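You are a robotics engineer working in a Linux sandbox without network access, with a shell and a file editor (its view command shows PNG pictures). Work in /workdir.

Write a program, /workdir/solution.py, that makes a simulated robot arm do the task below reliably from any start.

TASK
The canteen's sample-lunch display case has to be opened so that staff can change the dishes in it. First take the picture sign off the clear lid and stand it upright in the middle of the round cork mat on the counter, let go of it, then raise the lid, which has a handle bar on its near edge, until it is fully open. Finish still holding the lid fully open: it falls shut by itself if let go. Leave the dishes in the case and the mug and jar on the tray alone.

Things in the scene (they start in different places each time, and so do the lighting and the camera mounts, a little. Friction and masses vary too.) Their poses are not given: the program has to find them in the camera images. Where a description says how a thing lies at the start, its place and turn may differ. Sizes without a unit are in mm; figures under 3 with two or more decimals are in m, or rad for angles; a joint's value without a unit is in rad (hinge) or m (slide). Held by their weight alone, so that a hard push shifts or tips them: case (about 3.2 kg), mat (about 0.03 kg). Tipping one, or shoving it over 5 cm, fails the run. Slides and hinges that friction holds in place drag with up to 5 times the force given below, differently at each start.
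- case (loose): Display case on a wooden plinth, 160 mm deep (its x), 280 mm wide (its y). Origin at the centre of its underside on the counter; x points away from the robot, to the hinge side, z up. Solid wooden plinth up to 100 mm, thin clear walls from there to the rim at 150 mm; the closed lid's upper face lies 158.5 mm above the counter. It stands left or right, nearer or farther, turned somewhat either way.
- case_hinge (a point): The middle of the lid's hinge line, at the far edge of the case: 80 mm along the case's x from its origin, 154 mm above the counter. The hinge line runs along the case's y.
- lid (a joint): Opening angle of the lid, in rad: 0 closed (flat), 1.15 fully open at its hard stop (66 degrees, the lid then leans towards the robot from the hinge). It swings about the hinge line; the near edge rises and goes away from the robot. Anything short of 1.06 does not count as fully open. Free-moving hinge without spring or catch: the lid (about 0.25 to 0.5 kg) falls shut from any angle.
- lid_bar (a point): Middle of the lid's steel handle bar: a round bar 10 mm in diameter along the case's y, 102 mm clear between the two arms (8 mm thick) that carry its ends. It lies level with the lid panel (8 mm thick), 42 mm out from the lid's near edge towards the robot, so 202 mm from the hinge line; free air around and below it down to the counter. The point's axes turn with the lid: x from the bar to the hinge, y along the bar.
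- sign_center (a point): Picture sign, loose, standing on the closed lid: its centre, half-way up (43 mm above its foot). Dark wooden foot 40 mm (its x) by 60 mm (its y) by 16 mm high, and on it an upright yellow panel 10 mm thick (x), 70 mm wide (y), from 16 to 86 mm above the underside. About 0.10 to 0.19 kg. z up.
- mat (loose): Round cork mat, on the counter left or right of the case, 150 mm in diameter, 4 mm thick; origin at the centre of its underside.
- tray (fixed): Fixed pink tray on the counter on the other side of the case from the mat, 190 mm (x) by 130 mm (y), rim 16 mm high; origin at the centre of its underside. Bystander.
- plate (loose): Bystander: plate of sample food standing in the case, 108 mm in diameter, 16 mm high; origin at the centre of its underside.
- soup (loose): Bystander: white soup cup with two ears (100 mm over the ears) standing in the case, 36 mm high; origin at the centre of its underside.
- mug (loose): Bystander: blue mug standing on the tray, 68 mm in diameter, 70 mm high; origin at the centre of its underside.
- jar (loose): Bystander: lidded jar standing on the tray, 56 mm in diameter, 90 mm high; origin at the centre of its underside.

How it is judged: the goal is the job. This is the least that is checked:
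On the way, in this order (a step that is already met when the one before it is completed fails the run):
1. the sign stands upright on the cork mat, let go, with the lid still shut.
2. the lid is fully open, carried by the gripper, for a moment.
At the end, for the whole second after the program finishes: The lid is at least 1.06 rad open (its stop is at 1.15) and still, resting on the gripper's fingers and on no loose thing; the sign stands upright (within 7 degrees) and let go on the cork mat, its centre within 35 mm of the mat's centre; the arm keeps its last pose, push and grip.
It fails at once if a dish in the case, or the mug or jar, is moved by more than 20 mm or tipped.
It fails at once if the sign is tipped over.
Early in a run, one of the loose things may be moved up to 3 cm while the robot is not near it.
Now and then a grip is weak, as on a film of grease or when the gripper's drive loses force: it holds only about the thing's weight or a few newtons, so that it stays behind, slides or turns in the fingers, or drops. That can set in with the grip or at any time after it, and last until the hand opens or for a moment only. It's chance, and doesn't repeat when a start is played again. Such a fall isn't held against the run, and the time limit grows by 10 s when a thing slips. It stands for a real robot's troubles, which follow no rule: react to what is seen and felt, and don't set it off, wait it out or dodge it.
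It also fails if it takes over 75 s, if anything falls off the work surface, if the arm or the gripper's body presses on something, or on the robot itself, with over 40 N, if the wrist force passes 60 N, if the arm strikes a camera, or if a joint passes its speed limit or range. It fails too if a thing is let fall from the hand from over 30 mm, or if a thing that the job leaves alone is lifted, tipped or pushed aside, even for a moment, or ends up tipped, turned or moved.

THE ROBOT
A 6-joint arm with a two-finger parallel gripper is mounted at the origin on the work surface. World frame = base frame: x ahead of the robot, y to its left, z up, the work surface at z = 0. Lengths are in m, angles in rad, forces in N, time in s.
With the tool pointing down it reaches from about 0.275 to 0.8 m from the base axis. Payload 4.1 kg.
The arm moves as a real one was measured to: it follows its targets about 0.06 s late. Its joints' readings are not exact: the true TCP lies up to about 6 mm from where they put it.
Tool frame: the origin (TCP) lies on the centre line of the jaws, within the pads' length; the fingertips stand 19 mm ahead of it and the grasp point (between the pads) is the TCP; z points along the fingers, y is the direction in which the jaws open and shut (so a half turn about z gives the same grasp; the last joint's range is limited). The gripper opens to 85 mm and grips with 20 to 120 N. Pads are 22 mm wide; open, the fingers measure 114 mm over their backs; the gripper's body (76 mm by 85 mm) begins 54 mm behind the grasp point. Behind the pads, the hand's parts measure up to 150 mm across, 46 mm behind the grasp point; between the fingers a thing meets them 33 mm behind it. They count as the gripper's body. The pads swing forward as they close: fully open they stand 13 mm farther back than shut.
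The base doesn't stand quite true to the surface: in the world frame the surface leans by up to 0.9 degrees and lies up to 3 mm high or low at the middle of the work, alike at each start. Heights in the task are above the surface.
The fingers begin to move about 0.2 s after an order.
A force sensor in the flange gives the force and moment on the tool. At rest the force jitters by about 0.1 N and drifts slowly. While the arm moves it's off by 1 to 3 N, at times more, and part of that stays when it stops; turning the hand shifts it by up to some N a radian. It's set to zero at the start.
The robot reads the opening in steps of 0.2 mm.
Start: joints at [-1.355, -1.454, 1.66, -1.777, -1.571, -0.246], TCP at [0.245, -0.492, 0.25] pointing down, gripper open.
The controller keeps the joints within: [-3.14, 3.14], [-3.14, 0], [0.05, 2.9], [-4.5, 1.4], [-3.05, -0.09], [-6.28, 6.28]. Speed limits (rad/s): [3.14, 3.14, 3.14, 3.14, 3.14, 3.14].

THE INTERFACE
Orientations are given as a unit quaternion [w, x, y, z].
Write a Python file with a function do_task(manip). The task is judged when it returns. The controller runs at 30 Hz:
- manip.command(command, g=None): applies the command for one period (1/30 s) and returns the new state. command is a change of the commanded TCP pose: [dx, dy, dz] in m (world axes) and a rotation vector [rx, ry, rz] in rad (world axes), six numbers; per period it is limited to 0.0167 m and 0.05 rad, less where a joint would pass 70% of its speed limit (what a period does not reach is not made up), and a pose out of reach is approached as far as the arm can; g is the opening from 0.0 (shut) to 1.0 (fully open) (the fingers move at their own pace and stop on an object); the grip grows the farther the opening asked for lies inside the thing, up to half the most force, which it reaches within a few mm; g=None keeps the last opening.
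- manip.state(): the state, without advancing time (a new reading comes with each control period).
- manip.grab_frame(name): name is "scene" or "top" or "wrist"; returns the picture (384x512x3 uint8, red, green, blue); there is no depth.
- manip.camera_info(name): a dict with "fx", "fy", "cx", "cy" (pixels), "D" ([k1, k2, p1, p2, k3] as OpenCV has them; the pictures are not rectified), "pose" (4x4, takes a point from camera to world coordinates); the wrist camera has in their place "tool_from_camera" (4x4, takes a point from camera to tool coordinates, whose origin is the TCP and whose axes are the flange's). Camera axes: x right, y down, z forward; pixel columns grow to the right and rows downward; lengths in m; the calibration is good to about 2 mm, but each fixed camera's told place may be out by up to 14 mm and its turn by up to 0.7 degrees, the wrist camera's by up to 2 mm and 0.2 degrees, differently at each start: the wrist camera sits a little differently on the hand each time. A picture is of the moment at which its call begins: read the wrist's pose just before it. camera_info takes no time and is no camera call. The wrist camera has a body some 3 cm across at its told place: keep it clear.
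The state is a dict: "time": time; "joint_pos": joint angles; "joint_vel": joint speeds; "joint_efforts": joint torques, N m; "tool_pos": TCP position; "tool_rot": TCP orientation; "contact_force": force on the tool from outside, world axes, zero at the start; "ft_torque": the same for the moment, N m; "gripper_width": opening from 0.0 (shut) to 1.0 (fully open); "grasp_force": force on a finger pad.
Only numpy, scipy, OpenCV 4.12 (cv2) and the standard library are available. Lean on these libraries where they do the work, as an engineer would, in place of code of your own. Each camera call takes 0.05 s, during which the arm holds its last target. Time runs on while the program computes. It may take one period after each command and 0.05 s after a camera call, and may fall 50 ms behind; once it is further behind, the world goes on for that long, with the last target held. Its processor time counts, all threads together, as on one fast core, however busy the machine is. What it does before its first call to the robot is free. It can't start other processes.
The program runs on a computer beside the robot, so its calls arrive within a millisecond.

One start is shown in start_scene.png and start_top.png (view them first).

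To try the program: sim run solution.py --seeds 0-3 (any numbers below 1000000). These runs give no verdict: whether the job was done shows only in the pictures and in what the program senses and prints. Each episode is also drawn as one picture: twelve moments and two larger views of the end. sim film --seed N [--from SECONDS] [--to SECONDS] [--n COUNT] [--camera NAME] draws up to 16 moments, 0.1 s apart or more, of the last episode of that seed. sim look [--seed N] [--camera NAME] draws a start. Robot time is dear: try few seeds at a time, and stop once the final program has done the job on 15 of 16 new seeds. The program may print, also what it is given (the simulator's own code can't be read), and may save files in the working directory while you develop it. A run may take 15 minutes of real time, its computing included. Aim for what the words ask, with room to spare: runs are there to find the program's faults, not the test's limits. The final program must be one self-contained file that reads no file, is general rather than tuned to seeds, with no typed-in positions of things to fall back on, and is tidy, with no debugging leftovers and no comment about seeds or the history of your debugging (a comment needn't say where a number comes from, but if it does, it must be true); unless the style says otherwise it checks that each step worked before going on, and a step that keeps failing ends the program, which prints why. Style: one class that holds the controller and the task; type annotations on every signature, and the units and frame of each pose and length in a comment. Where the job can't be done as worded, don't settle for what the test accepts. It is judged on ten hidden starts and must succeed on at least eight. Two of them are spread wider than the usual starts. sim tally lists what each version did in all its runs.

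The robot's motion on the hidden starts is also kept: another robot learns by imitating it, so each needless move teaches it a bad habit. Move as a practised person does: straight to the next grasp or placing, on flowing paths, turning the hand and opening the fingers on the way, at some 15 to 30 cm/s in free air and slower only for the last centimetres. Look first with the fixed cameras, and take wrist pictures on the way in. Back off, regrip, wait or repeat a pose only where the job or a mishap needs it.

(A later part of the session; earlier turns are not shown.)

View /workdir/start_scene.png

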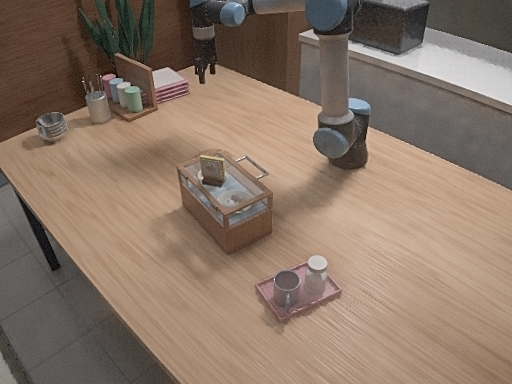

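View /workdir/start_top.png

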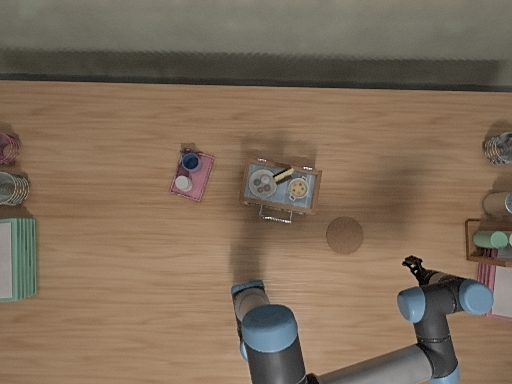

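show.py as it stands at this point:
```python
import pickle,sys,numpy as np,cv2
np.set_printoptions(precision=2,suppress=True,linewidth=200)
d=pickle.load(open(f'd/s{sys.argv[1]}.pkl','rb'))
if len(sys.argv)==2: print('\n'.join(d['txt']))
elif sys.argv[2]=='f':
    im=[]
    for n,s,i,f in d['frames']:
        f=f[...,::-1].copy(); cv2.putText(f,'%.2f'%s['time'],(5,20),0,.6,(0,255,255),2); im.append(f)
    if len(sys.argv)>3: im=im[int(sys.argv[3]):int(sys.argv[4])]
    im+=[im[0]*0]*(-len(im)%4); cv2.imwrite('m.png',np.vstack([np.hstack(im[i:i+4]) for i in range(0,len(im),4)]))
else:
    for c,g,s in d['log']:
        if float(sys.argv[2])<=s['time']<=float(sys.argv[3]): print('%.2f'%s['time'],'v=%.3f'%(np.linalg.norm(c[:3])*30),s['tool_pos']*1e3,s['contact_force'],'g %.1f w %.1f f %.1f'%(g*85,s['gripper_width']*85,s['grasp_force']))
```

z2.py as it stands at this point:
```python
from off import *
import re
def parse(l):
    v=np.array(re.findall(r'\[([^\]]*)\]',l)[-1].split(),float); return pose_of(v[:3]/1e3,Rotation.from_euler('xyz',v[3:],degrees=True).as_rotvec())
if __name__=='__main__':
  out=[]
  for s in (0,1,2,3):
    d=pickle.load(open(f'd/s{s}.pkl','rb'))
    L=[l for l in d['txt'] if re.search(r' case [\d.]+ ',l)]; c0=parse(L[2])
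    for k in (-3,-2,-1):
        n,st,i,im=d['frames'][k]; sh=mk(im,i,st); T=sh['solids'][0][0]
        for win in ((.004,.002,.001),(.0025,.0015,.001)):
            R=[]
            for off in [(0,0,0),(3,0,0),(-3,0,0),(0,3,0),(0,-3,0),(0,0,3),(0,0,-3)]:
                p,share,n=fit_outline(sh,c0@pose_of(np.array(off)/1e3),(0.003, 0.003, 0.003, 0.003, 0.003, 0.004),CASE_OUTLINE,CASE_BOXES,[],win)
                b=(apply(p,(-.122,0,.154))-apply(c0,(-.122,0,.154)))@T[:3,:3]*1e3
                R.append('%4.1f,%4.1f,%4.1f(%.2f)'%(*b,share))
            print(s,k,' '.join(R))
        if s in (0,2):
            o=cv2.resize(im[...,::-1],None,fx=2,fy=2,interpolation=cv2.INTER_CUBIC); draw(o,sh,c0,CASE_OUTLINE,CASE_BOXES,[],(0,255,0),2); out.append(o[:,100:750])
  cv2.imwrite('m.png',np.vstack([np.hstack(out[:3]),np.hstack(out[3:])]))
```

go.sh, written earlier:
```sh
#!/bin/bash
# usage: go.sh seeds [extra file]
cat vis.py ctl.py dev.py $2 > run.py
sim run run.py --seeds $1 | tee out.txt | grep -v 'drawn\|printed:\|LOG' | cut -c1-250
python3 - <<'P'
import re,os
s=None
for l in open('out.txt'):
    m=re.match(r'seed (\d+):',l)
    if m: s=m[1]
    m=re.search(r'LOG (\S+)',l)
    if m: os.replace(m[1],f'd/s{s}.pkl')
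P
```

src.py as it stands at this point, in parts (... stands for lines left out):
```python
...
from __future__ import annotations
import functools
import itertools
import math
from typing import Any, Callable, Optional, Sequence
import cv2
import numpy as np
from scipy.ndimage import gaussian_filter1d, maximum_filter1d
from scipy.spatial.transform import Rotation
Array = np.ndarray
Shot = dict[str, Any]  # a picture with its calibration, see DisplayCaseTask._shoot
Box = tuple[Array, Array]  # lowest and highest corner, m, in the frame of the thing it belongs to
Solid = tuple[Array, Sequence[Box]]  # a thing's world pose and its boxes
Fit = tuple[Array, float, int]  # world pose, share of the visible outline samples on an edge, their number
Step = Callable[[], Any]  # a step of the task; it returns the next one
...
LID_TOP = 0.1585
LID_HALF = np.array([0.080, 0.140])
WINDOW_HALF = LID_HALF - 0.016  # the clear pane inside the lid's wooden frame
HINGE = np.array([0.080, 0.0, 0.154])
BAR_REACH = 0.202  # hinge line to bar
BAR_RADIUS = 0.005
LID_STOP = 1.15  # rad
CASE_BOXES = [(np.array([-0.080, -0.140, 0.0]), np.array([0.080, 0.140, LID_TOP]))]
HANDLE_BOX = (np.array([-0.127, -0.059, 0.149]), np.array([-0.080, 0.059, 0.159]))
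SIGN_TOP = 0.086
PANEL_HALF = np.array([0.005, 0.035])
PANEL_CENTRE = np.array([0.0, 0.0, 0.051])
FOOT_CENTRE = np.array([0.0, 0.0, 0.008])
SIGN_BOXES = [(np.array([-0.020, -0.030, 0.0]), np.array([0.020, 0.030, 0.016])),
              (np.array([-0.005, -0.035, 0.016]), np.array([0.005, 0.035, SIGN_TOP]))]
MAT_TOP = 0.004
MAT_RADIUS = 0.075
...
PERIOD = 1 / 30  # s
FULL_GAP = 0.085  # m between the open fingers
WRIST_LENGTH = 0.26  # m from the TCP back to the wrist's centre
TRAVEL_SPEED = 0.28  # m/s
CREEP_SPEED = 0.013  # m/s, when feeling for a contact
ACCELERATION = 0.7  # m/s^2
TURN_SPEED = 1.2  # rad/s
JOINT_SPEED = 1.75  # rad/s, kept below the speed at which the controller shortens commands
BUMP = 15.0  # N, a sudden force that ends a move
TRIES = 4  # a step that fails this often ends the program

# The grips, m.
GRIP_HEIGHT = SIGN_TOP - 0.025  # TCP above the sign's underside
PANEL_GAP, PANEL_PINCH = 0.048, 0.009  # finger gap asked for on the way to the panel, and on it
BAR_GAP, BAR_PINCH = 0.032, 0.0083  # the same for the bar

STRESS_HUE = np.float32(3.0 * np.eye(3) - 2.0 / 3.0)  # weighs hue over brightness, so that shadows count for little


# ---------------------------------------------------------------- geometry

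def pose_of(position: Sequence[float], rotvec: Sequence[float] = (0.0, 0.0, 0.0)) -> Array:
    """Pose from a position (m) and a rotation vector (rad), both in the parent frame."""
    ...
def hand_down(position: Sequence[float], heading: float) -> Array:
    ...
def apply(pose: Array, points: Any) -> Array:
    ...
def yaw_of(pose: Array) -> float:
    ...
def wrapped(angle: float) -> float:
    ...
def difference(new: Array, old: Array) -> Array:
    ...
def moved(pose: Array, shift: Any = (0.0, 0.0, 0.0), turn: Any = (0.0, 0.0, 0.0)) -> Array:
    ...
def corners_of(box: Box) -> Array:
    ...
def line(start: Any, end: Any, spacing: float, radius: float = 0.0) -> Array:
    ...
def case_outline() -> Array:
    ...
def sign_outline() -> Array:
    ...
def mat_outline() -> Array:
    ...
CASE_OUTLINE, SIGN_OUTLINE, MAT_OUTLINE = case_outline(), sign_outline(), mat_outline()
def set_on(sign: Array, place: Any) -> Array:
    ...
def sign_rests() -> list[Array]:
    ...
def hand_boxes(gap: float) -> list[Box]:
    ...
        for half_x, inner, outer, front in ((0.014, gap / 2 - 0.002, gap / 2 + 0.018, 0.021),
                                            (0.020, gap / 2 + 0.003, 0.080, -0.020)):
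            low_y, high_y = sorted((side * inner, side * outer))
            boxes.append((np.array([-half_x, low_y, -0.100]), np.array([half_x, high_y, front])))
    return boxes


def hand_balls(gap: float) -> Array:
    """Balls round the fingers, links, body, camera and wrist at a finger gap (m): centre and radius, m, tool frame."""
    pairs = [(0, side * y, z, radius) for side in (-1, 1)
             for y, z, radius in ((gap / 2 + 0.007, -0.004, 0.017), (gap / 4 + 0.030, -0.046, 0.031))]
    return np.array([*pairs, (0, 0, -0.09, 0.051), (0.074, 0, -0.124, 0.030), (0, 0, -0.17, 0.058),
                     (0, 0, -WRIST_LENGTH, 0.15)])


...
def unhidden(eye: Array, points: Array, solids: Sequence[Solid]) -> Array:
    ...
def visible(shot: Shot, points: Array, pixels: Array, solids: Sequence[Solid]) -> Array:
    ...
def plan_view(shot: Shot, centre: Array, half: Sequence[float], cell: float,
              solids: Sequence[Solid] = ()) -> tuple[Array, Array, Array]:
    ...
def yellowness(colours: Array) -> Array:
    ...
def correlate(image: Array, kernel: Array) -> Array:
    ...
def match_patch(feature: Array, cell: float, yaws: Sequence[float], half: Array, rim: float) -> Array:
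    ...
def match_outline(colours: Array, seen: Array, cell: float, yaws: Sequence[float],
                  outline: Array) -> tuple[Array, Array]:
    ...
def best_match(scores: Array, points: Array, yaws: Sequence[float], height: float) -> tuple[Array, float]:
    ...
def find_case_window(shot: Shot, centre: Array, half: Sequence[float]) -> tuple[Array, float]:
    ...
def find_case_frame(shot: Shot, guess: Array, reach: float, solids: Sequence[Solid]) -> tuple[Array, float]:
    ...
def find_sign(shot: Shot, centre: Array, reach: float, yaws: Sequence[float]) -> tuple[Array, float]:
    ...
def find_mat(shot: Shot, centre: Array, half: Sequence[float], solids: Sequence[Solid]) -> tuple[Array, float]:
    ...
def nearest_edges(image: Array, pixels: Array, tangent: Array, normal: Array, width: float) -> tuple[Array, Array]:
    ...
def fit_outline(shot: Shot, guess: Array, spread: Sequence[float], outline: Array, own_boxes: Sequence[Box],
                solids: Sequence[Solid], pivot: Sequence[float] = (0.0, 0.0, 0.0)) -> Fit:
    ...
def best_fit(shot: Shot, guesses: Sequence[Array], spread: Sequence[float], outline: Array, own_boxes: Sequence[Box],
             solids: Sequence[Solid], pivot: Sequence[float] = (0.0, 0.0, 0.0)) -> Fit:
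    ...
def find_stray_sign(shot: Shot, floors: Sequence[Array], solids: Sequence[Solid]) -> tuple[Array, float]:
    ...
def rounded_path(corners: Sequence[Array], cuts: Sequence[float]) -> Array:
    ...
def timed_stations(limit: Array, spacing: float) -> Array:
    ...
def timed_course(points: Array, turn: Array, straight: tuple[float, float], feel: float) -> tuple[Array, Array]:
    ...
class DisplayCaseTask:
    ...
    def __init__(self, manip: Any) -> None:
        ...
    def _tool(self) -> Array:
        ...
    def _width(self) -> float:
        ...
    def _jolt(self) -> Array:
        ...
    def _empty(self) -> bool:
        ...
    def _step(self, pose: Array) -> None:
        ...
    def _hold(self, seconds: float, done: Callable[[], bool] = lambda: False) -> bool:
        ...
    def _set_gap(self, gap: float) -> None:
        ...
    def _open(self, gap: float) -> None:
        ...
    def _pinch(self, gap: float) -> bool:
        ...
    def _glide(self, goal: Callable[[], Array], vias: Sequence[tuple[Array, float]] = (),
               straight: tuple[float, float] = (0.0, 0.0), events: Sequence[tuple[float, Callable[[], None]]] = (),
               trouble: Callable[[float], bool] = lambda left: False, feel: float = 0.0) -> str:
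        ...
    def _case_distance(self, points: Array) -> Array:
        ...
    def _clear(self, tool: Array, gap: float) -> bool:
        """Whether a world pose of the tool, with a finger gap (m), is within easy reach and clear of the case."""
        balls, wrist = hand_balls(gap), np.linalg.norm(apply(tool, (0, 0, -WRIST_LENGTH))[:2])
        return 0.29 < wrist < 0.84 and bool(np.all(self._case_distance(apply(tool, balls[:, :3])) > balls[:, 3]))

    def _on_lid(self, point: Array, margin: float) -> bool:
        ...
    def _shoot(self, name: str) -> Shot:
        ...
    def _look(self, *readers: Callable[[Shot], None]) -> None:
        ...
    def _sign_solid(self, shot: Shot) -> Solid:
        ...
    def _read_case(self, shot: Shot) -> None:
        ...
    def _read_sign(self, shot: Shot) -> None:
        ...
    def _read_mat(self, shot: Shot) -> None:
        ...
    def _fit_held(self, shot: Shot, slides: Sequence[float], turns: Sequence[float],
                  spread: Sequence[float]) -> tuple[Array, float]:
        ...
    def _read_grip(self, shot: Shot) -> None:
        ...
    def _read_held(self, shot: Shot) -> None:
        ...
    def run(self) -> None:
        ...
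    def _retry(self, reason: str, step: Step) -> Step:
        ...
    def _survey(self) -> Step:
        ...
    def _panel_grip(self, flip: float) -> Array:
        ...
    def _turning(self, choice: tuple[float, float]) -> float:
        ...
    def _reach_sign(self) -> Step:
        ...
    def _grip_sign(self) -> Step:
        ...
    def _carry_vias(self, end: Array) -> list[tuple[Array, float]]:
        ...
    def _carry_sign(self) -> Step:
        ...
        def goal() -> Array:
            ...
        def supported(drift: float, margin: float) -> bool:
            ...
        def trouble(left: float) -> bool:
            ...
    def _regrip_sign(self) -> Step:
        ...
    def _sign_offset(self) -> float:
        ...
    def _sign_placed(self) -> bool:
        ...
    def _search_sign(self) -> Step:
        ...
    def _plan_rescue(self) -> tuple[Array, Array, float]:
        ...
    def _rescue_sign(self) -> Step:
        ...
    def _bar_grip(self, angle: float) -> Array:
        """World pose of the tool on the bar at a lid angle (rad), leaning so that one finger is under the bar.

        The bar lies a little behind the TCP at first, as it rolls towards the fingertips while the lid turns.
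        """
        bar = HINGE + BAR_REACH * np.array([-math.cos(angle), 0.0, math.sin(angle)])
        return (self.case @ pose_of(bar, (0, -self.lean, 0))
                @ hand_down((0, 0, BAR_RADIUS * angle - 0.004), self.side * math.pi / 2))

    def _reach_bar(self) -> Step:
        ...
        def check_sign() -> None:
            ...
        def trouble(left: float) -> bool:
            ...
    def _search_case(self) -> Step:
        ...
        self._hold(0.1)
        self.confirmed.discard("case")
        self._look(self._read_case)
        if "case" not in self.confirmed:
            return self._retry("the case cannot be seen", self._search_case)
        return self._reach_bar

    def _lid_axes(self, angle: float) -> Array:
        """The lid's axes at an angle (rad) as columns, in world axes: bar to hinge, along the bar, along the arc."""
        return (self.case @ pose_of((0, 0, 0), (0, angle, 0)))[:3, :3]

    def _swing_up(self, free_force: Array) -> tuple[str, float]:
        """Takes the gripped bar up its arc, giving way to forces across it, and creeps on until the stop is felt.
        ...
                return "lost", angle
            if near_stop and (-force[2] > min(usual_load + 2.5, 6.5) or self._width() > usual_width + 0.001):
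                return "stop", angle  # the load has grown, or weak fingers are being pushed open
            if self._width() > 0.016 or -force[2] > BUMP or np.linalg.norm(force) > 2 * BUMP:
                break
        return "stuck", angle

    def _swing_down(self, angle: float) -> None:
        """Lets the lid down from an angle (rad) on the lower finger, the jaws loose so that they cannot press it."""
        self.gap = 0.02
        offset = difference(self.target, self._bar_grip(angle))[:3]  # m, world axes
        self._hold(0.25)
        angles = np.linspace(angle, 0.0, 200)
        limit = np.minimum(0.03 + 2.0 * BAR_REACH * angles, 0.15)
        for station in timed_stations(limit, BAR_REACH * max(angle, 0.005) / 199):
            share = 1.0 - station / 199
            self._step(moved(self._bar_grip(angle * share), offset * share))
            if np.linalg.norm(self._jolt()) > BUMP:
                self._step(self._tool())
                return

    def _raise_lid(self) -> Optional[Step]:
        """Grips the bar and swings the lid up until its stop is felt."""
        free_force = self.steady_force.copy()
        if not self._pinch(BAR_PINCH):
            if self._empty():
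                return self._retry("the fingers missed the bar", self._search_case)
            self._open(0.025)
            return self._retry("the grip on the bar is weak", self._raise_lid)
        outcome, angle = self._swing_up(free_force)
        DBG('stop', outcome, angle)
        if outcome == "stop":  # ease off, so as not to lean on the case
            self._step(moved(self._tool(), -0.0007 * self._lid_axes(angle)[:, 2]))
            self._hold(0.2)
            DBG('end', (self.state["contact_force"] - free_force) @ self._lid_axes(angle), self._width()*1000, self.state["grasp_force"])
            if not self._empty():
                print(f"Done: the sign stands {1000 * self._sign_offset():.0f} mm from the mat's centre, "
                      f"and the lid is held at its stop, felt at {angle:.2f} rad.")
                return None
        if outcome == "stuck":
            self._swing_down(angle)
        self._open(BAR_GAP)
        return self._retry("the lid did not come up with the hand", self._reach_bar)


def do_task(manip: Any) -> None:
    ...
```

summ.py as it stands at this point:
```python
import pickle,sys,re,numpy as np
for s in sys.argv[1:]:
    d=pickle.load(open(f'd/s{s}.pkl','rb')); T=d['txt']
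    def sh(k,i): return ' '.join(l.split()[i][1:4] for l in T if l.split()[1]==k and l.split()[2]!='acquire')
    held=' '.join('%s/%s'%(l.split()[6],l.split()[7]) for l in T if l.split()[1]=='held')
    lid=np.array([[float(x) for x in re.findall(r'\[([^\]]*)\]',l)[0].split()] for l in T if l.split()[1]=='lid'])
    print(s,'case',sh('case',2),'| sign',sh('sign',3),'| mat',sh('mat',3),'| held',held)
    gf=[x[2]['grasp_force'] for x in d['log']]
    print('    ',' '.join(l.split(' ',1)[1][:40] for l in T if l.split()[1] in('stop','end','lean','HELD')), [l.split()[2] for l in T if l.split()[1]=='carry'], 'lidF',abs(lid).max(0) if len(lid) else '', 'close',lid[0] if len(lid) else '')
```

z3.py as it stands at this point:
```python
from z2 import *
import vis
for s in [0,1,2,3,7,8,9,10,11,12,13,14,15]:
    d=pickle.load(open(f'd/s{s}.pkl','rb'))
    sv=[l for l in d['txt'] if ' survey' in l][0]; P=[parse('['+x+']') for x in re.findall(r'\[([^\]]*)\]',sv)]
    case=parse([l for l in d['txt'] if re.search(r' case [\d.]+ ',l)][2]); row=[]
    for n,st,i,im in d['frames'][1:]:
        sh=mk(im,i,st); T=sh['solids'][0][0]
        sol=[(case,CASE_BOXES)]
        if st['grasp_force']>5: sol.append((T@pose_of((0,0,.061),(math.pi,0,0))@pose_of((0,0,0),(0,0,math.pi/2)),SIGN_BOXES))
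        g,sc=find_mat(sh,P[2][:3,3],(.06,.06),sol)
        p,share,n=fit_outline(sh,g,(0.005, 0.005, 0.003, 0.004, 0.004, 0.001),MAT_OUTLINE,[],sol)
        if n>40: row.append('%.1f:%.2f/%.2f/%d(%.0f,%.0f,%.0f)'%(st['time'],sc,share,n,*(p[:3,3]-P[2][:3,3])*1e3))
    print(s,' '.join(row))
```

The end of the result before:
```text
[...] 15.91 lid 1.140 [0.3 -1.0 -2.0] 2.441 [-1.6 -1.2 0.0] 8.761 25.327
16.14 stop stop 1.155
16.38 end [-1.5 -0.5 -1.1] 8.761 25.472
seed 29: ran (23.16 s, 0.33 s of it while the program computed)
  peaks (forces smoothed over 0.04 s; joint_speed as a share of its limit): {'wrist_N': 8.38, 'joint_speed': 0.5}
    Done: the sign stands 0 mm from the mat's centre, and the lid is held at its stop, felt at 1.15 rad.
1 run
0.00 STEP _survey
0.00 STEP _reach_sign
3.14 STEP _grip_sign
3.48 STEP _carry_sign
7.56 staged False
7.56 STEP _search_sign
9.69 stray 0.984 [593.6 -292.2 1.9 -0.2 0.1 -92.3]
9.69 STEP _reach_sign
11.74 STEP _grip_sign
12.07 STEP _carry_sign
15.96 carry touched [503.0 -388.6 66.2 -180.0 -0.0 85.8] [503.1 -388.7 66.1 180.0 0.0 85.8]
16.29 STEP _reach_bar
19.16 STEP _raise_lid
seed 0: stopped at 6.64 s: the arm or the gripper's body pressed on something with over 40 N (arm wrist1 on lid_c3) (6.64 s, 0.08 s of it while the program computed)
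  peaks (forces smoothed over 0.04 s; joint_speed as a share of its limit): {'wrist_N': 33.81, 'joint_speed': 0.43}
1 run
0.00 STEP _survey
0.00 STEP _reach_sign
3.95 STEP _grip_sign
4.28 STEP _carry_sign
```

```bash
cd /workdir; python3 - <<'E'
s=open('src.py').read()
def rep(a,b):
    global s
    assert s.count(a)==1,(s.count(a),a); s=s.replace(a,b)
a=s.index("    def _lid_axes("); b=s.index("    def _swing_down")
s=s[:a]+'''    def _follow_bar(self, angle: float, give: Array, free_force: Array) -> Array:
        """Commands the hand to a lid angle (rad) for one period, giving way to forces across the arc.

        `give` (m) is the shift so far and is updated; `free_force` (N, world axes) is the sensor's reading without
        a load. Returns the force (N). It and `give` are in the lid's axes: bar to hinge, along the bar, along the arc.
        """
        axes = (self.case @ pose_of((0, 0, 0), (0, angle, 0)))[:3, :3]
        self._step(moved(self._bar_grip(angle), axes @ give))
        force = (self.state["contact_force"] - free_force) @ axes
        give[:2] += COMPLIANCE * force[:2]
        DBG('lid', angle, force, give * 1000, self._width() * 1000, self.state["grasp_force"])
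        return force

    def _swing_up(self, free_force: Array) -> tuple[str, float]:
        """Takes the gripped bar up its arc and creeps on until the stop is felt; `free_force` as for _follow_bar.

        Returns "open", "lost" or "stuck", and the lid angle (rad) reached.
        """
        angles, spacing = np.linspace(0.0, LID_STOP + 0.04, 400, retstep=True)
        limit = np.clip(CREEP_SPEED + 3.5 * BAR_REACH * (LID_STOP - 0.02 - angles), CREEP_SPEED, 0.16)
        give, usual_load, usual_width = np.zeros(3), 0.0, 0.0
        for angle in timed_stations(limit, BAR_REACH * spacing) * spacing:
            force = self._follow_bar(angle, give, free_force)
            load = -force[2]
            if self._empty():
                return "lost", angle
            if angle < LID_STOP - 0.05:
                usual_load, usual_width = usual_load + 0.2 * (load - usual_load), self._width()
            elif load > usual_load + 2.5 or self._width() > usual_width + 0.001:  # weak fingers yield at the stop
                for _ in range(7):  # ease off, so as not to lean on the case
                    self._follow_bar(angle - 0.008, give, free_force)
                return "lost" if self._empty() else "open", angle
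            if self._width() > 0.016 or load > BUMP or np.linalg.norm(force) > 2 * BUMP:
                break
        return "stuck", angle

'''+s[b:]
a=s.index("        if outcome == \"stop\":  # ease off"); b=s.index("        if outcome == \"stuck\":")
s=s[:a]+'''        if outcome == "open":
            print(f"Done: the sign stands {1000 * self._sign_offset():.0f} mm from the mat's centre, "
                  f"and the lid is held at its stop, felt at {angle:.2f} rad.")
            return None
'''+s[b:]
rep("BAR_RADIUS * angle - 0.004","BAR_ROLL * angle - 0.004")
rep("BAR_GAP, BAR_PINCH = 0.032, 0.0083  # the same for the bar\n","BAR_GAP, BAR_PINCH = 0.032, 0.0083  # the same for the bar\nBAR_ROLL = 0.006  # how far the bar rolls along the lower pad per rad of the lid\n")
rep("BUMP = 15.0","COMPLIANCE = 2.5e-5  # m per period and N, how the hand gives way while it holds the bar\nBUMP = 15.0")
open('src.py','w').write(s)
E
cat > fault3.py <<'E'

_cs=DisplayCaseTask._carry_sign
def _carry_sign(s):
    if hasattr(s,'x'): return _cs(s)
    s.x=1
    rel=apply(np.linalg.inv(s.case),s.mat[:3,3]); sd=np.sign(rel[1])
    toward=s.case[1,3]>0
    place=apply(s.case,(0.04,sd*(0.30 if toward else 0.25),0.0))
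    yaw=yaw_of(s.case)+math.pi/2
    if abs(wrapped(yaw-yaw_of(s.target@s.held)))>math.pi/2: yaw+=math.pi
    g=pose_of(place-(0,0,.004),(0,0,yaw))@np.linalg.inv(s.held)
    s._glide(lambda:g,[(s.target[:3,3]+(0,0,.06),.02),(np.r_[g[:2,3],.28],.05)],(0.04,0.1),feel=.01)
    s._open(0.03); s.sign,s.held=s.target@s.held,None
    d=s.case[:3,1]*sd*(-1 if toward else 1)
    g2=moved(s.target,np.array([0,0,.02])+d*.075)
    s._glide(lambda:g2,[(s.target[:3,3]+(0,0,.025)+d*.03,.01)]); s._hold(.3); DBG('staged',toward)
    return s._search_sign
DisplayCaseTask._carry_sign=_carry_sign
E
for s in 29 0; do ./go.sh $s fault3.py; python3 show.py $s | grep  'STEP\|stray\|rescue\|carry\|staged'; python3 show.py $s | tail -9; done
```

```text
seed 29: ran (37.32 s, 0.97 s of it while the program computed)
  peaks (forces smoothed over 0.04 s; joint_speed as a share of its limit): {'wrist_N': 15.42, 'joint_speed': 0.7}
    At 10.3 s the sign has fallen over or stands against the case.
    At 19.7 s the sign has fallen over or stands against the case.
    Done: the sign stands 4 mm from the mat's centre, and the lid is held at its stop, felt at 1.15 rad.
1 run
0.00 STEP _survey
0.00 STEP _reach_sign
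3.16 STEP _grip_sign
3.49 STEP _carry_sign
8.54 staged False
8.54 STEP _search_sign
10.31 stray 0.922 [649.7 -355.6 22.8 -178.5 78.1 87.1]
10.31 STEP _rescue_sign
10.31 rescue [647.0 -390.7 20.3 180.0 0.0 85.7] [501.4 -373.6 18.5 180.0 0.0 85.7] 0.070
17.34 rescue put touched [501.5 -373.7 21.6 180.0 0.0 85.7]
17.84 STEP _search_sign
19.74 stray 0.954 [503.1 -341.1 22.7 179.2 79.3 84.9]
19.74 STEP _rescue_sign
19.74 rescue [500.5 -376.3 21.0 -180.0 -50.4 85.7] [498.4 -384.2 36.3 180.0 50.4 125.7] 0.070
26.57 rescue put touched [498.3 -384.1 41.8 180.0 50.4 125.7]
27.07 STEP _search_sign
29.41 stray 0.911 [497.8 -383.1 4.3 -0.4 0.2 127.0]
29.41 STEP _reach_bar
33.15 STEP _raise_lid
35.78 lid 1.152 [-2.6 -0.3 -7.4] [0.2 -1.6 0.0] 8.761 25.593
35.82 lid 1.144 [-3.3 -0.0 -5.7] [0.1 -1.6 0.0] 8.761 25.676
35.85 lid 1.144 [0.2 -0.7 -2.3] [0.1 -1.7 0.0] 8.761 25.290
35.88 lid 1.144 [0.7 -0.6 -2.0] [0.1 -1.7 0.0] 8.761 25.252
35.92 lid 1.144 [1.1 -0.5 -1.7] [0.1 -1.7 0.0] 8.761 25.235
35.95 lid 1.144 [0.7 -0.4 -1.9] [0.1 -1.7 0.0] 8.761 25.244
35.98 lid 1.144 [0.5 -0.3 -2.1] [0.1 -1.7 0.0] 8.761 25.283
36.02 lid 1.144 [-0.0 -0.0 -2.4] [0.1 -1.7 0.0] 8.761 25.324
36.02 stop open 1.152
seed 0: ran (12.65 s, 0.32 s of it while the program computed)
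  peaks (forces smoothed over 0.04 s; joint_speed as a share of its limit): {'wrist_N': 3.9, 'joint_speed': 0.28}
    At 11.1 s the sign has fallen over or stands against the case.
    Giving up: the sign lies where the hand cannot take it.
1 run
0.00 STEP _survey
0.00 STEP _reach_sign
3.94 STEP _grip_sign
4.28 STEP _carry_sign
9.29 staged True
9.29 STEP _search_sign
11.06 stray 0.912 [724.9 -126.6 22.7 176.6 77.9 -73.5]
11.06 STEP _rescue_sign
3.94 STEP _grip_sign
4.28 held 3 0.755 [0.5 1.2 61.2 -180.0 0.0 -90.0]
4.28 STEP _carry_sign
9.29 staged True
9.29 STEP _search_sign
11.06 case 1.000 33 [593.1 101.6 1.3 -0.0 0.0 20.2]
11.06 stray 0.912 [724.9 -126.6 22.7 176.6 77.9 -73.5]
11.06 mat 0.637 0.900 150 [649.6 -212.5 3.8 0.0 0.0 0.0]
11.06 STEP _rescue_sign
```

```bash
cd /workdir; python3 - <<'E'
s=open('src.py').read()
def rep(a,b):
    global s
    assert s.count(a)==1,(s.count(a),a); s=s.replace(a,b)
rep('''def hand_balls(gap: float) -> Array:
    """Balls round the fingers, links, body, camera and wrist at a finger gap (m): centre and radius, m, tool frame."""''','''def hand_balls(gap: float, tilt: float) -> Array:
    """Balls round the fingers, links, body, camera and wrist: centre and radius, m, in the tool frame.

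    `gap` (m) is the fingers'. The more the hand is tilted (`tilt`, rad), the lower the wrist's joints may hang.
    """''')
rep("(0, 0, -WRIST_LENGTH, 0.15)])","(0, 0, -WRIST_LENGTH, 0.08 + 0.1 * math.sin(tilt))])")
rep("        balls, wrist = hand_balls(gap), np.linalg.norm(apply(tool, (0, 0, -WRIST_LENGTH))[:2])\n","        balls = hand_balls(gap, math.acos(min(-tool[2, 2], 1.0)))\n        wrist = np.linalg.norm(apply(tool, (0, 0, -WRIST_LENGTH))[:2])\n")
open('src.py','w').write(s)
E
cat > ba.py <<'E'

_rl=DisplayCaseTask._raise_lid
def _raise_lid(s):
    s.manip.grab_frame('scene'); r=_rl(s); s.manip.grab_frame('scene'); return r
DisplayCaseTask._raise_lid=_raise_lid
E
./go.sh 0 fault3.py; ./go.sh 31-36 ba.py; python3 summ.py $(seq 31 36) ; cat > z6.py <<'E'
from z2 import *
out=[]
for s in range(31,37):
    d=pickle.load(open(f'd/s{s}.pkl','rb')); F=[f for f in d['frames'] if f[0]=='scene']
    case=parse([l for l in d['txt'] if re.search(r' case [\d.]+ ',l)][-1])
    O=np.vstack([line((.08,-.14,0),(.08,.14,0),.003),line((-.08,.14,0),(.08,.14,0),.003)]+[line((x,y,0),(x,y,.1),.003) for x,y in ((.08,-.14),(.08,.14),(-.08,.14))])
    sh=[mk(f[3],f[2]) for f in (F[0],F[-1])]
    g=best_fit(sh[0],[case@pose_of((x,y,0)) for x in np.arange(-.024,.025,.006) for y in np.arange(-.024,.025,.006)],(.01,.01,.001,.001,.001,.01),O,[],[])[0]
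    P=[fit_outline(x,g,(.01,.01,.0001,.001,.001,.02),O,[],[]) for x in sh]
    print(s,desc(np.linalg.inv(P[0][0])@P[1][0]),'%.2f %.2f'%(P[0][1],P[1][1]))
    c=cv2.projectPoints(apply(np.linalg.inv(sh[0]['pose']),[case[:3,3]+(0,0,.1)]),np.zeros(3),np.zeros(3),sh[0]['K'],sh[0]['D'])[0].ravel().astype(int)
    a,b=[cv2.cvtColor(x['rgb'],cv2.COLOR_RGB2GRAY)[c[1]-70:c[1]+70,c[0]-80:c[0]+80] for x in sh]
    out.append(cv2.resize(np.dstack([a,a,b]),None,fx=4,fy=4,interpolation=cv2.INTER_CUBIC))
cv2.imwrite('m.png',np.vstack([np.hstack(out[:3]),np.hstack(out[3:])]))
E
python3 z6.py
```

View /workdir/m.png

```text
seed 0: ran (38.3 s, 0.88 s of it while the program computed)
  peaks (forces smoothed over 0.04 s; joint_speed as a share of its limit): {'wrist_N': 6.82, 'joint_speed': 0.67}
    At 11.1 s the sign has fallen over or stands against the case.
    At 21.8 s the sign has fallen over or stands against the case.
    Done: the sign stands 3 mm from the mat's centre, and the lid is held at its stop, felt at 1.15 rad.
1 run
seed 31: ran (13.84 s, 0.09 s of it while the program computed)
  peaks (forces smoothed over 0.04 s; joint_speed as a share of its limit): {'wrist_N': 8.93, 'joint_speed': 0.31}
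    Done: the sign stands 0 mm from the mat's centre, and the lid is held at its stop, felt at 1.15 rad.
seed 32: ran (15.72 s, 0.1 s of it while the program computed)
  peaks (forces smoothed over 0.04 s; joint_speed as a share of its limit): {'wrist_N': 6.15, 'joint_speed': 0.35}
    Done: the sign stands 1 mm from the mat's centre, and the lid is held at its stop, felt at 1.15 rad.
seed 33: ran (18.69 s, 0.09 s of it while the program computed)
  peaks (forces smoothed over 0.04 s; joint_speed as a share of its limit): {'wrist_N': 6.37, 'joint_speed': 0.58}
    At 10.8 s the bar is not where it was seen.
    Done: the sign stands 2 mm from the mat's centre, and the lid is held at its stop, felt at 1.15 rad.
seed 34: ran (14.87 s, 0.09 s of it while the program computed)
  peaks (forces smoothed over 0.04 s; joint_speed as a share of its limit): {'wrist_N': 16.65, 'joint_speed': 0.33}
    Done: the sign stands 1 mm from the mat's centre, and the lid is held at its stop, felt at 1.16 rad.
seed 35: ran (15.12 s, 0.11 s of it while the program computed)
  peaks (forces smoothed over 0.04 s; joint_speed as a share of its limit): {'wrist_N': 6.86, 'joint_speed': 0.41}
    Done: the sign stands 2 mm from the mat's centre, and the lid is held at its stop, felt at 1.15 rad.
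seed 36: ran (16.22 s, 0.46 s of it while the program computed)
  peaks (forces smoothed over 0.04 s; joint_speed as a share of its limit): {'wrist_N': 8.04, 'joint_speed': 0.46}
    At 2.5 s the sign is not where it was seen.
    Done: the sign stands 0 mm from the mat's centre, and the lid is held at its stop, felt at 1.16 rad.
6 run
31 case .89 .88 .91 .86 .88 .90 | sign .39 .83 .88 .81 | mat .80 .92 .88 .87 | held 63.9/-180.0 63.9/-180.0 63.9/-180.0 64.0/-180.0 63.8/-180.0
     lean 0.611 -1.000 [0.0 -2.3 0.0] stop open 1.150 ['touched'] lidF [8.6 1.6 7.2] close [-2.9  0.   1.4]
32 case .74 .78 .67 .78 .84 .80 | sign .57 .45 .67 .75 | mat .79 .65 .68 .60 | held 63.9/-180.0 65.1/-180.0 63.9/180.0 64.3/-180.0 64.1/180.0
     lean 0.611 -1.000 [0.0 -0.6 0.0] stop open 1.152 ['touched'] lidF [7.7 1.2 7.3] close [1.7 0.1 0.5]
33 case .59 .81 .77 .47 .58 .70 .91 .90 .87 | sign .29 .37 .75 .78 | mat .79 .83 .58 .79 | held 60.7/-180.0 59.0/180.0 58.8/180.0 58.8/180.0 58.7/180.0
     lean 0.611 -1.000 [0.0 -1.1 0.0] lean 0.611 -1.000 [0.0 -1.1 0.0] stop open 1.154 ['arrived'] lidF [7.5 1.6 7.8] close [3.1 0.3 0.4]
34 case .92 .89 .92 .78 .95 .75 | sign .91 .75 .80 .87 | mat .66 .73 .63 .67 | held 63.9/180.0 63.6/180.0 63.8/180.0 64.0/180.0 63.9/180.0
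     lean 0.611 1.000 [0.0 -0.1 0.0] stop open 1.158 ['touched'] lidF [11.8  2.6 15.8] close [ 2.4  1.4 15.8]
35 case .68 .88 .68 .86 .84 | sign .41 .88 .81 .76 | mat .64 .71 .73 .72 | held 64.0/180.0 64.5/180.0 64.6/180.0 64.7/180.0 64.5/180.0
     lean 0.611 -1.000 [0.0 -1.1 0.0] stop open 1.152 ['touched'] lidF [5.5 2.3 7. ] close [-0.1  0.2  1.2]
36 case .57 .63 .82 .81 .90 .81 .79 | sign .56 .82 .80 .78 .87 .88 .88 .76 | mat .14 .81 .72 .74 .74 | held 63.8/-180.0 63.6/-180.0 63.8/-180.0 63.1/180.0 63.4/-180.0
     lean 0.611 -1.000 [0.0 -1.3 0.0] stop open 1.156 ['touched'] lidF [8.4 3.1 7.4] close [ 3.  -0.4  4.3]
31 [-0.2 -0.1 -0.  -0.   0.  -0. ] 1.00 1.00
32 [-0.4 -0.2 -0.   0.   0.   0.1] 1.00 0.99
33 [-0.3 -0.  -0.   0.   0.  -0. ] 0.99 0.99
34 [-2.3  0.5  0.  -0.  -0.  -0.1] 1.00 1.00
35 [ 0.   0.2  0.   0.   0.  -0. ] 1.00 1.00
36 [-0.6  0.   0.  -0.  -0.  -0. ] 0.93 0.95
```

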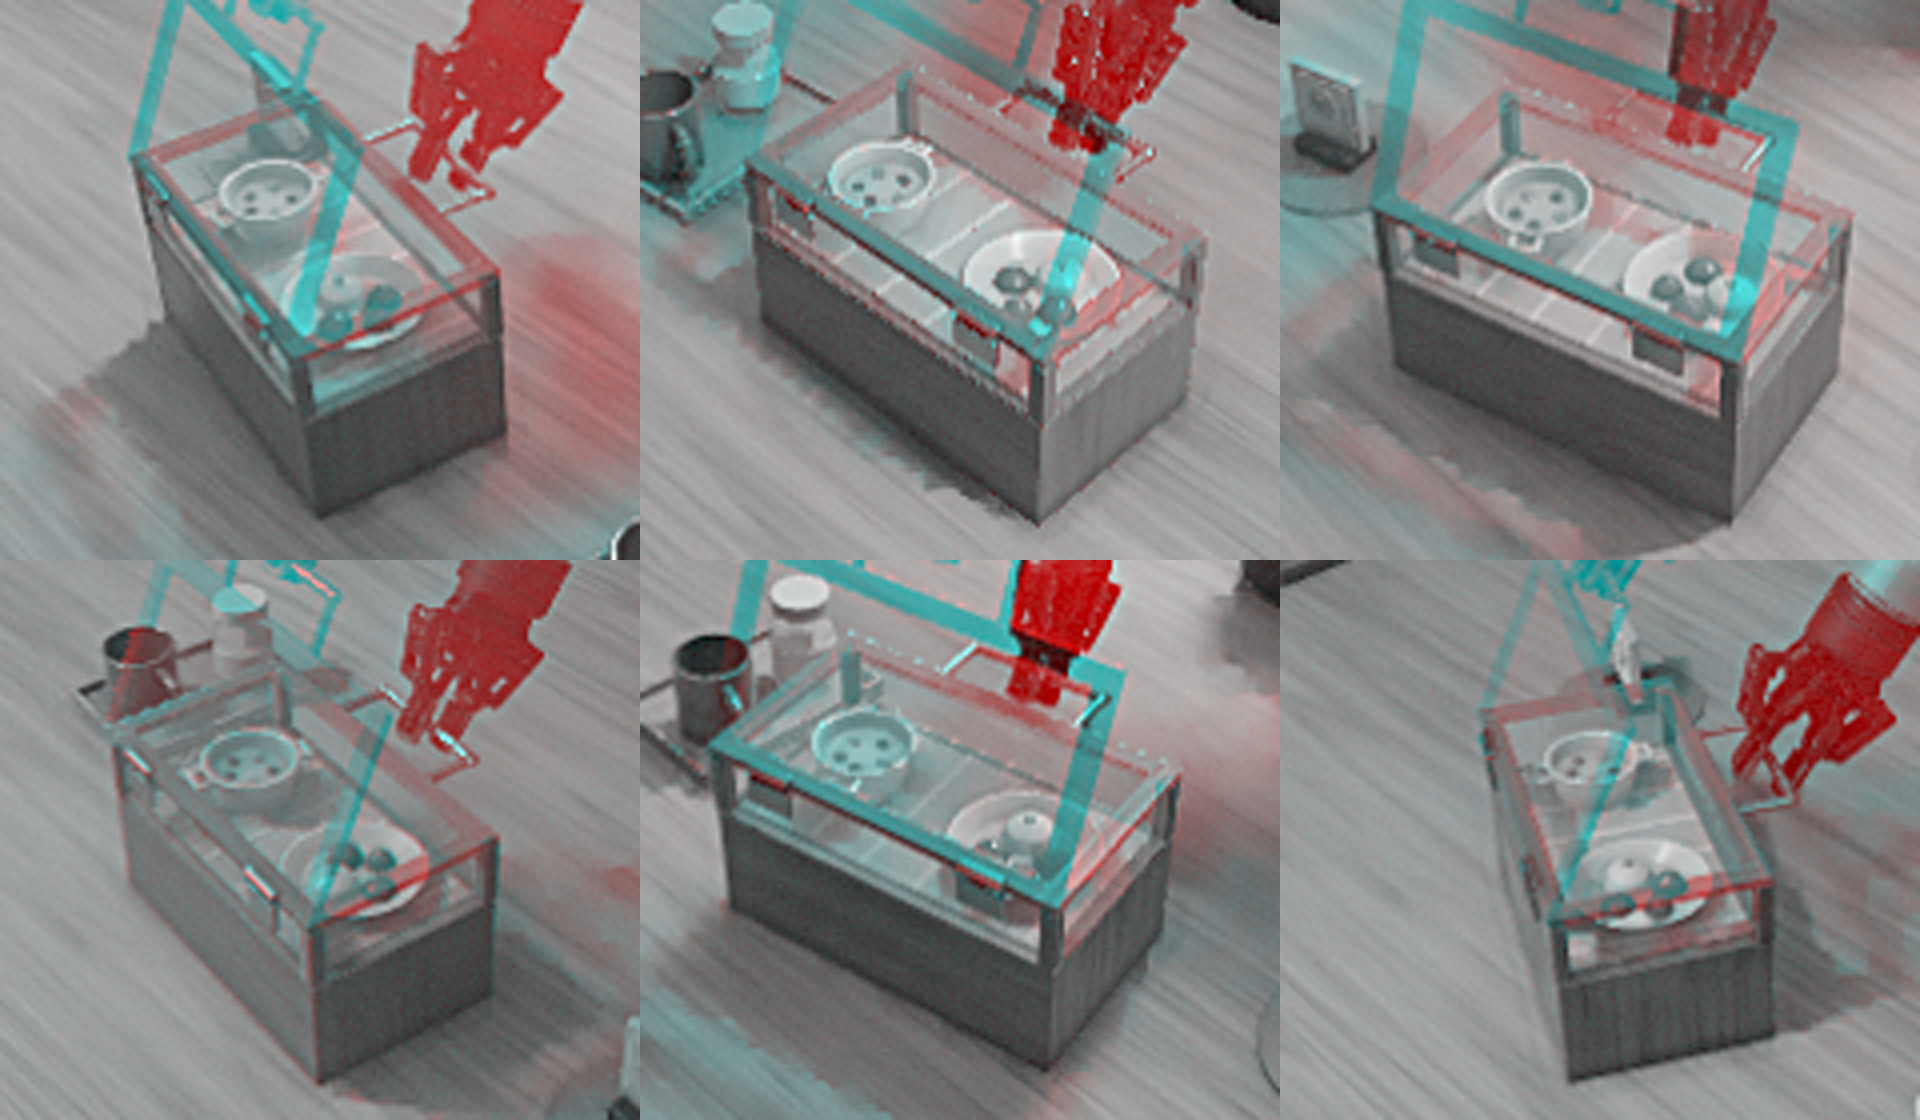

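```bash
cd /workdir; python3 show.py 33 | grep -v ' lid '; python3 show.py 33 7.4 8.3 | tail -12; python3 show.py 36 | grep -v ' lid ' | head -16;  python3 show.py 34 | grep  ' case '; python3 - <<'E'
import pickle,cv2,numpy as np
im=[]
for s,ks in ((33,(1,2,3,4,8,10,11,12)),(36,(1,2,3,4)),(34,(3,10,11,12))):
    d=pickle.load(open(f'd/s{s}.pkl','rb'))
    for k in ks:
        f=d['frames'][k][3][...,::-1].copy(); cv2.putText(f,'%d %.2f'%(s,d['frames'][k][1]['time']),(5,20),0,.6,(0,255,255),2); im.append(f)
cv2.imwrite('m.png',np.vstack([np.hstack(im[i:i+4]) for i in range(0,16,4)]))
E
```

View /workdir/m.png

```text
0.00 STEP _survey
0.00 survey 0.725 16.571 0.686 [620.0 108.0 0.0 0.0 0.0 16.0] [625.0 85.5 158.5 0.0 0.0 37.5] [617.0 -246.0 0.0 0.0 0.0 0.0]
0.00 STEP _reach_sign
2.51 case acquire 0.445
2.51 case 0.594 155 [619.1 110.7 -1.3 0.0 -0.0 16.4]
2.59 sign 11.397 0.299 167 [640.3 65.3 158.5 -0.0 -0.0 31.6]
2.79 case acquire 0.480
2.79 case 0.819 166 [619.2 113.7 -1.6 -0.0 -0.0 15.8]
2.88 sign 13.514 0.378 188 [641.1 62.5 157.0 -0.0 -0.0 28.5]
3.08 case 0.776 152 [616.5 112.0 -7.4 -0.0 -0.0 15.8]
3.16 sign 26.125 0.754 191 [624.5 87.0 151.1 -0.1 0.0 37.3]
3.86 STEP _grip_sign
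4.19 held 3 0.830 [0.4 1.1 60.7 -180.0 0.0 -90.0]
4.19 STEP _carry_sign
4.47 held 3 0.865 [0.5 -0.0 59.0 180.0 0.0 -90.0]
5.83 held 3 0.865 [0.5 -0.0 58.8 180.0 0.0 -90.0]
5.91 mat 0.428 0.793 121 [623.0 -227.2 1.7 0.0 0.0 0.0]
6.24 held 3 0.837 [0.5 -0.0 58.8 180.0 0.0 -90.0]
6.33 mat 0.458 0.839 118 [622.8 -225.4 0.1 -0.0 0.0 -0.0]
6.59 held 3 0.837 [0.5 -0.0 58.7 180.0 0.0 -90.0]
6.67 mat 0.373 0.586 111 [622.8 -225.9 -0.2 0.0 -0.0 0.0]
8.28 carry arrived [622.8 -225.9 58.8 180.0 0.0 -74.2] [622.7 -225.9 58.7 180.0 0.0 -74.2]
8.61 STEP _reach_bar
8.61 lean 0.611 -1.000 [0.0 -1.1 0.0]
9.07 sign 27.889 0.784 185 [622.0 -226.8 -2.1 -0.0 -0.0 16.8]
9.16 mat 0.273 0.793 111 [623.0 -224.8 1.6 0.0 0.0 0.0]
10.32 case 0.475 99 [615.4 109.0 -7.0 -0.0 -0.1 15.9]
10.57 case 0.582 158 [621.3 113.4 -10.0 0.0 -0.1 15.8]
10.82 STEP _search_case
12.56 case acquire 0.503
12.56 case 0.708 171 [618.7 117.0 -5.4 -0.2 -0.0 16.1]
12.56 STEP _reach_bar
12.56 lean 0.611 -1.000 [0.0 -1.1 0.0]
13.21 case 0.913 127 [618.9 113.5 -1.8 -0.1 -0.0 16.1]
13.56 case 0.905 147 [619.4 113.2 -1.2 -0.1 -0.0 16.1]
13.88 case 0.875 136 [620.4 113.3 -2.4 -0.1 0.0 16.0]
14.49 STEP _raise_lid
17.34 stop open 1.154
7.91 v=0.013 [ 622.68 -225.88   62.11] [ 0.11  0.27 -1.26] g 9.0 w 9.6 f 26.9
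7.94 v=0.013 [ 622.68 -225.92   61.71] [ 0.13  0.18 -1.19] g 9.0 w 9.6 f 26.9
7.97 v=0.013 [ 622.68 -225.89   61.26] [-0.13 -0.07 -1.69] g 9.0 w 9.6 f 26.9
8.01 v=0.012 [ 622.67 -225.9    60.81] [ 0.03  0.08 -1.08] g 9.0 w 9.6 f 26.9
8.04 v=0.011 [ 622.67 -225.91   60.41] [-0.08  0.16 -1.34] g 9.0 w 9.6 f 26.9
8.07 v=0.009 [ 622.67 -225.89   60.05] [-0.17  0.04 -1.13] g 9.0 w 9.6 f 26.9
8.11 v=0.008 [ 622.66 -225.9    59.69] [ 0.06 -0.19 -1.17] g 9.0 w 9.6 f 26.9
8.14 v=0.007 [ 622.66 -225.91   59.41] [ 0.05 -0.11 -1.34] g 9.0 w 9.6 f 26.9
8.18 v=0.005 [ 622.67 -225.88   59.14] [-0.02 -0.05 -1.22] g 9.0 w 9.6 f 26.9
8.21 v=0.004 [ 622.66 -225.87   58.95] [ 0.17 -0.16 -1.38] g 9.0 w 9.6 f 26.9
8.24 v=0.002 [ 622.66 -225.87   58.81] [ 0.34  0.02 -1.39] g 9.0 w 9.6 f 26.9
8.28 v=0.001 [ 622.66 -225.9    58.72] [ 0.23 -0.07 -1.31] g 9.0 w 9.6 f 26.9
0.00 STEP _survey
0.00 survey 0.714 10.509 0.602 [542.0 -114.0 0.0 0.0 0.0 -28.0] [512.0 -201.5 158.5 0.0 0.0 157.5] [308.0 -375.0 0.0 0.0 0.0 0.0]
0.00 STEP _reach_sign
1.46 case acquire 0.116
1.54 sign 1.994 0.561 180 [461.6 -247.5 158.5 0.0 0.0 154.0]
1.74 case acquire 0.177
1.82 sign 30.739 0.820 172 [513.2 -193.6 158.3 -0.0 0.0 158.9]
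2.02 case acquire 0.198
2.11 sign 30.529 0.806 160 [513.4 -195.1 158.2 0.0 0.1 158.8]
2.41 case acquire 0.199
2.49 sign 27.139 0.785 191 [513.5 -196.4 158.6 0.0 0.1 159.0]
2.49 STEP _search_sign
3.36 case acquire 0.274
3.36 case 0.573 96 [546.4 -112.3 -1.1 -0.0 -0.0 -27.5]
3.36 stray 0.895 [514.2 -194.8 159.7 0.2 -0.4 -21.1]
3.36 mat 0.054 0.143 63 [332.2 -316.8 -0.0 -0.0 -0.0 0.0]
2.08 case acquire 0.357
2.08 case 0.926 176 [563.6 -47.0 -1.2 -0.1 0.2 -5.2]
2.36 case 0.892 194 [564.1 -48.5 -0.8 -0.2 0.3 -5.2]
2.64 case 0.928 181 [564.7 -48.7 -0.2 -0.2 0.2 -5.2]
9.43 case 0.788 99 [565.4 -47.8 1.0 -0.2 0.2 -5.2]
9.68 case 0.952 146 [564.4 -48.4 0.9 -0.2 0.2 -5.2]
9.99 case 0.754 138 [560.6 -46.1 1.1 -0.2 0.2 -5.2]
```

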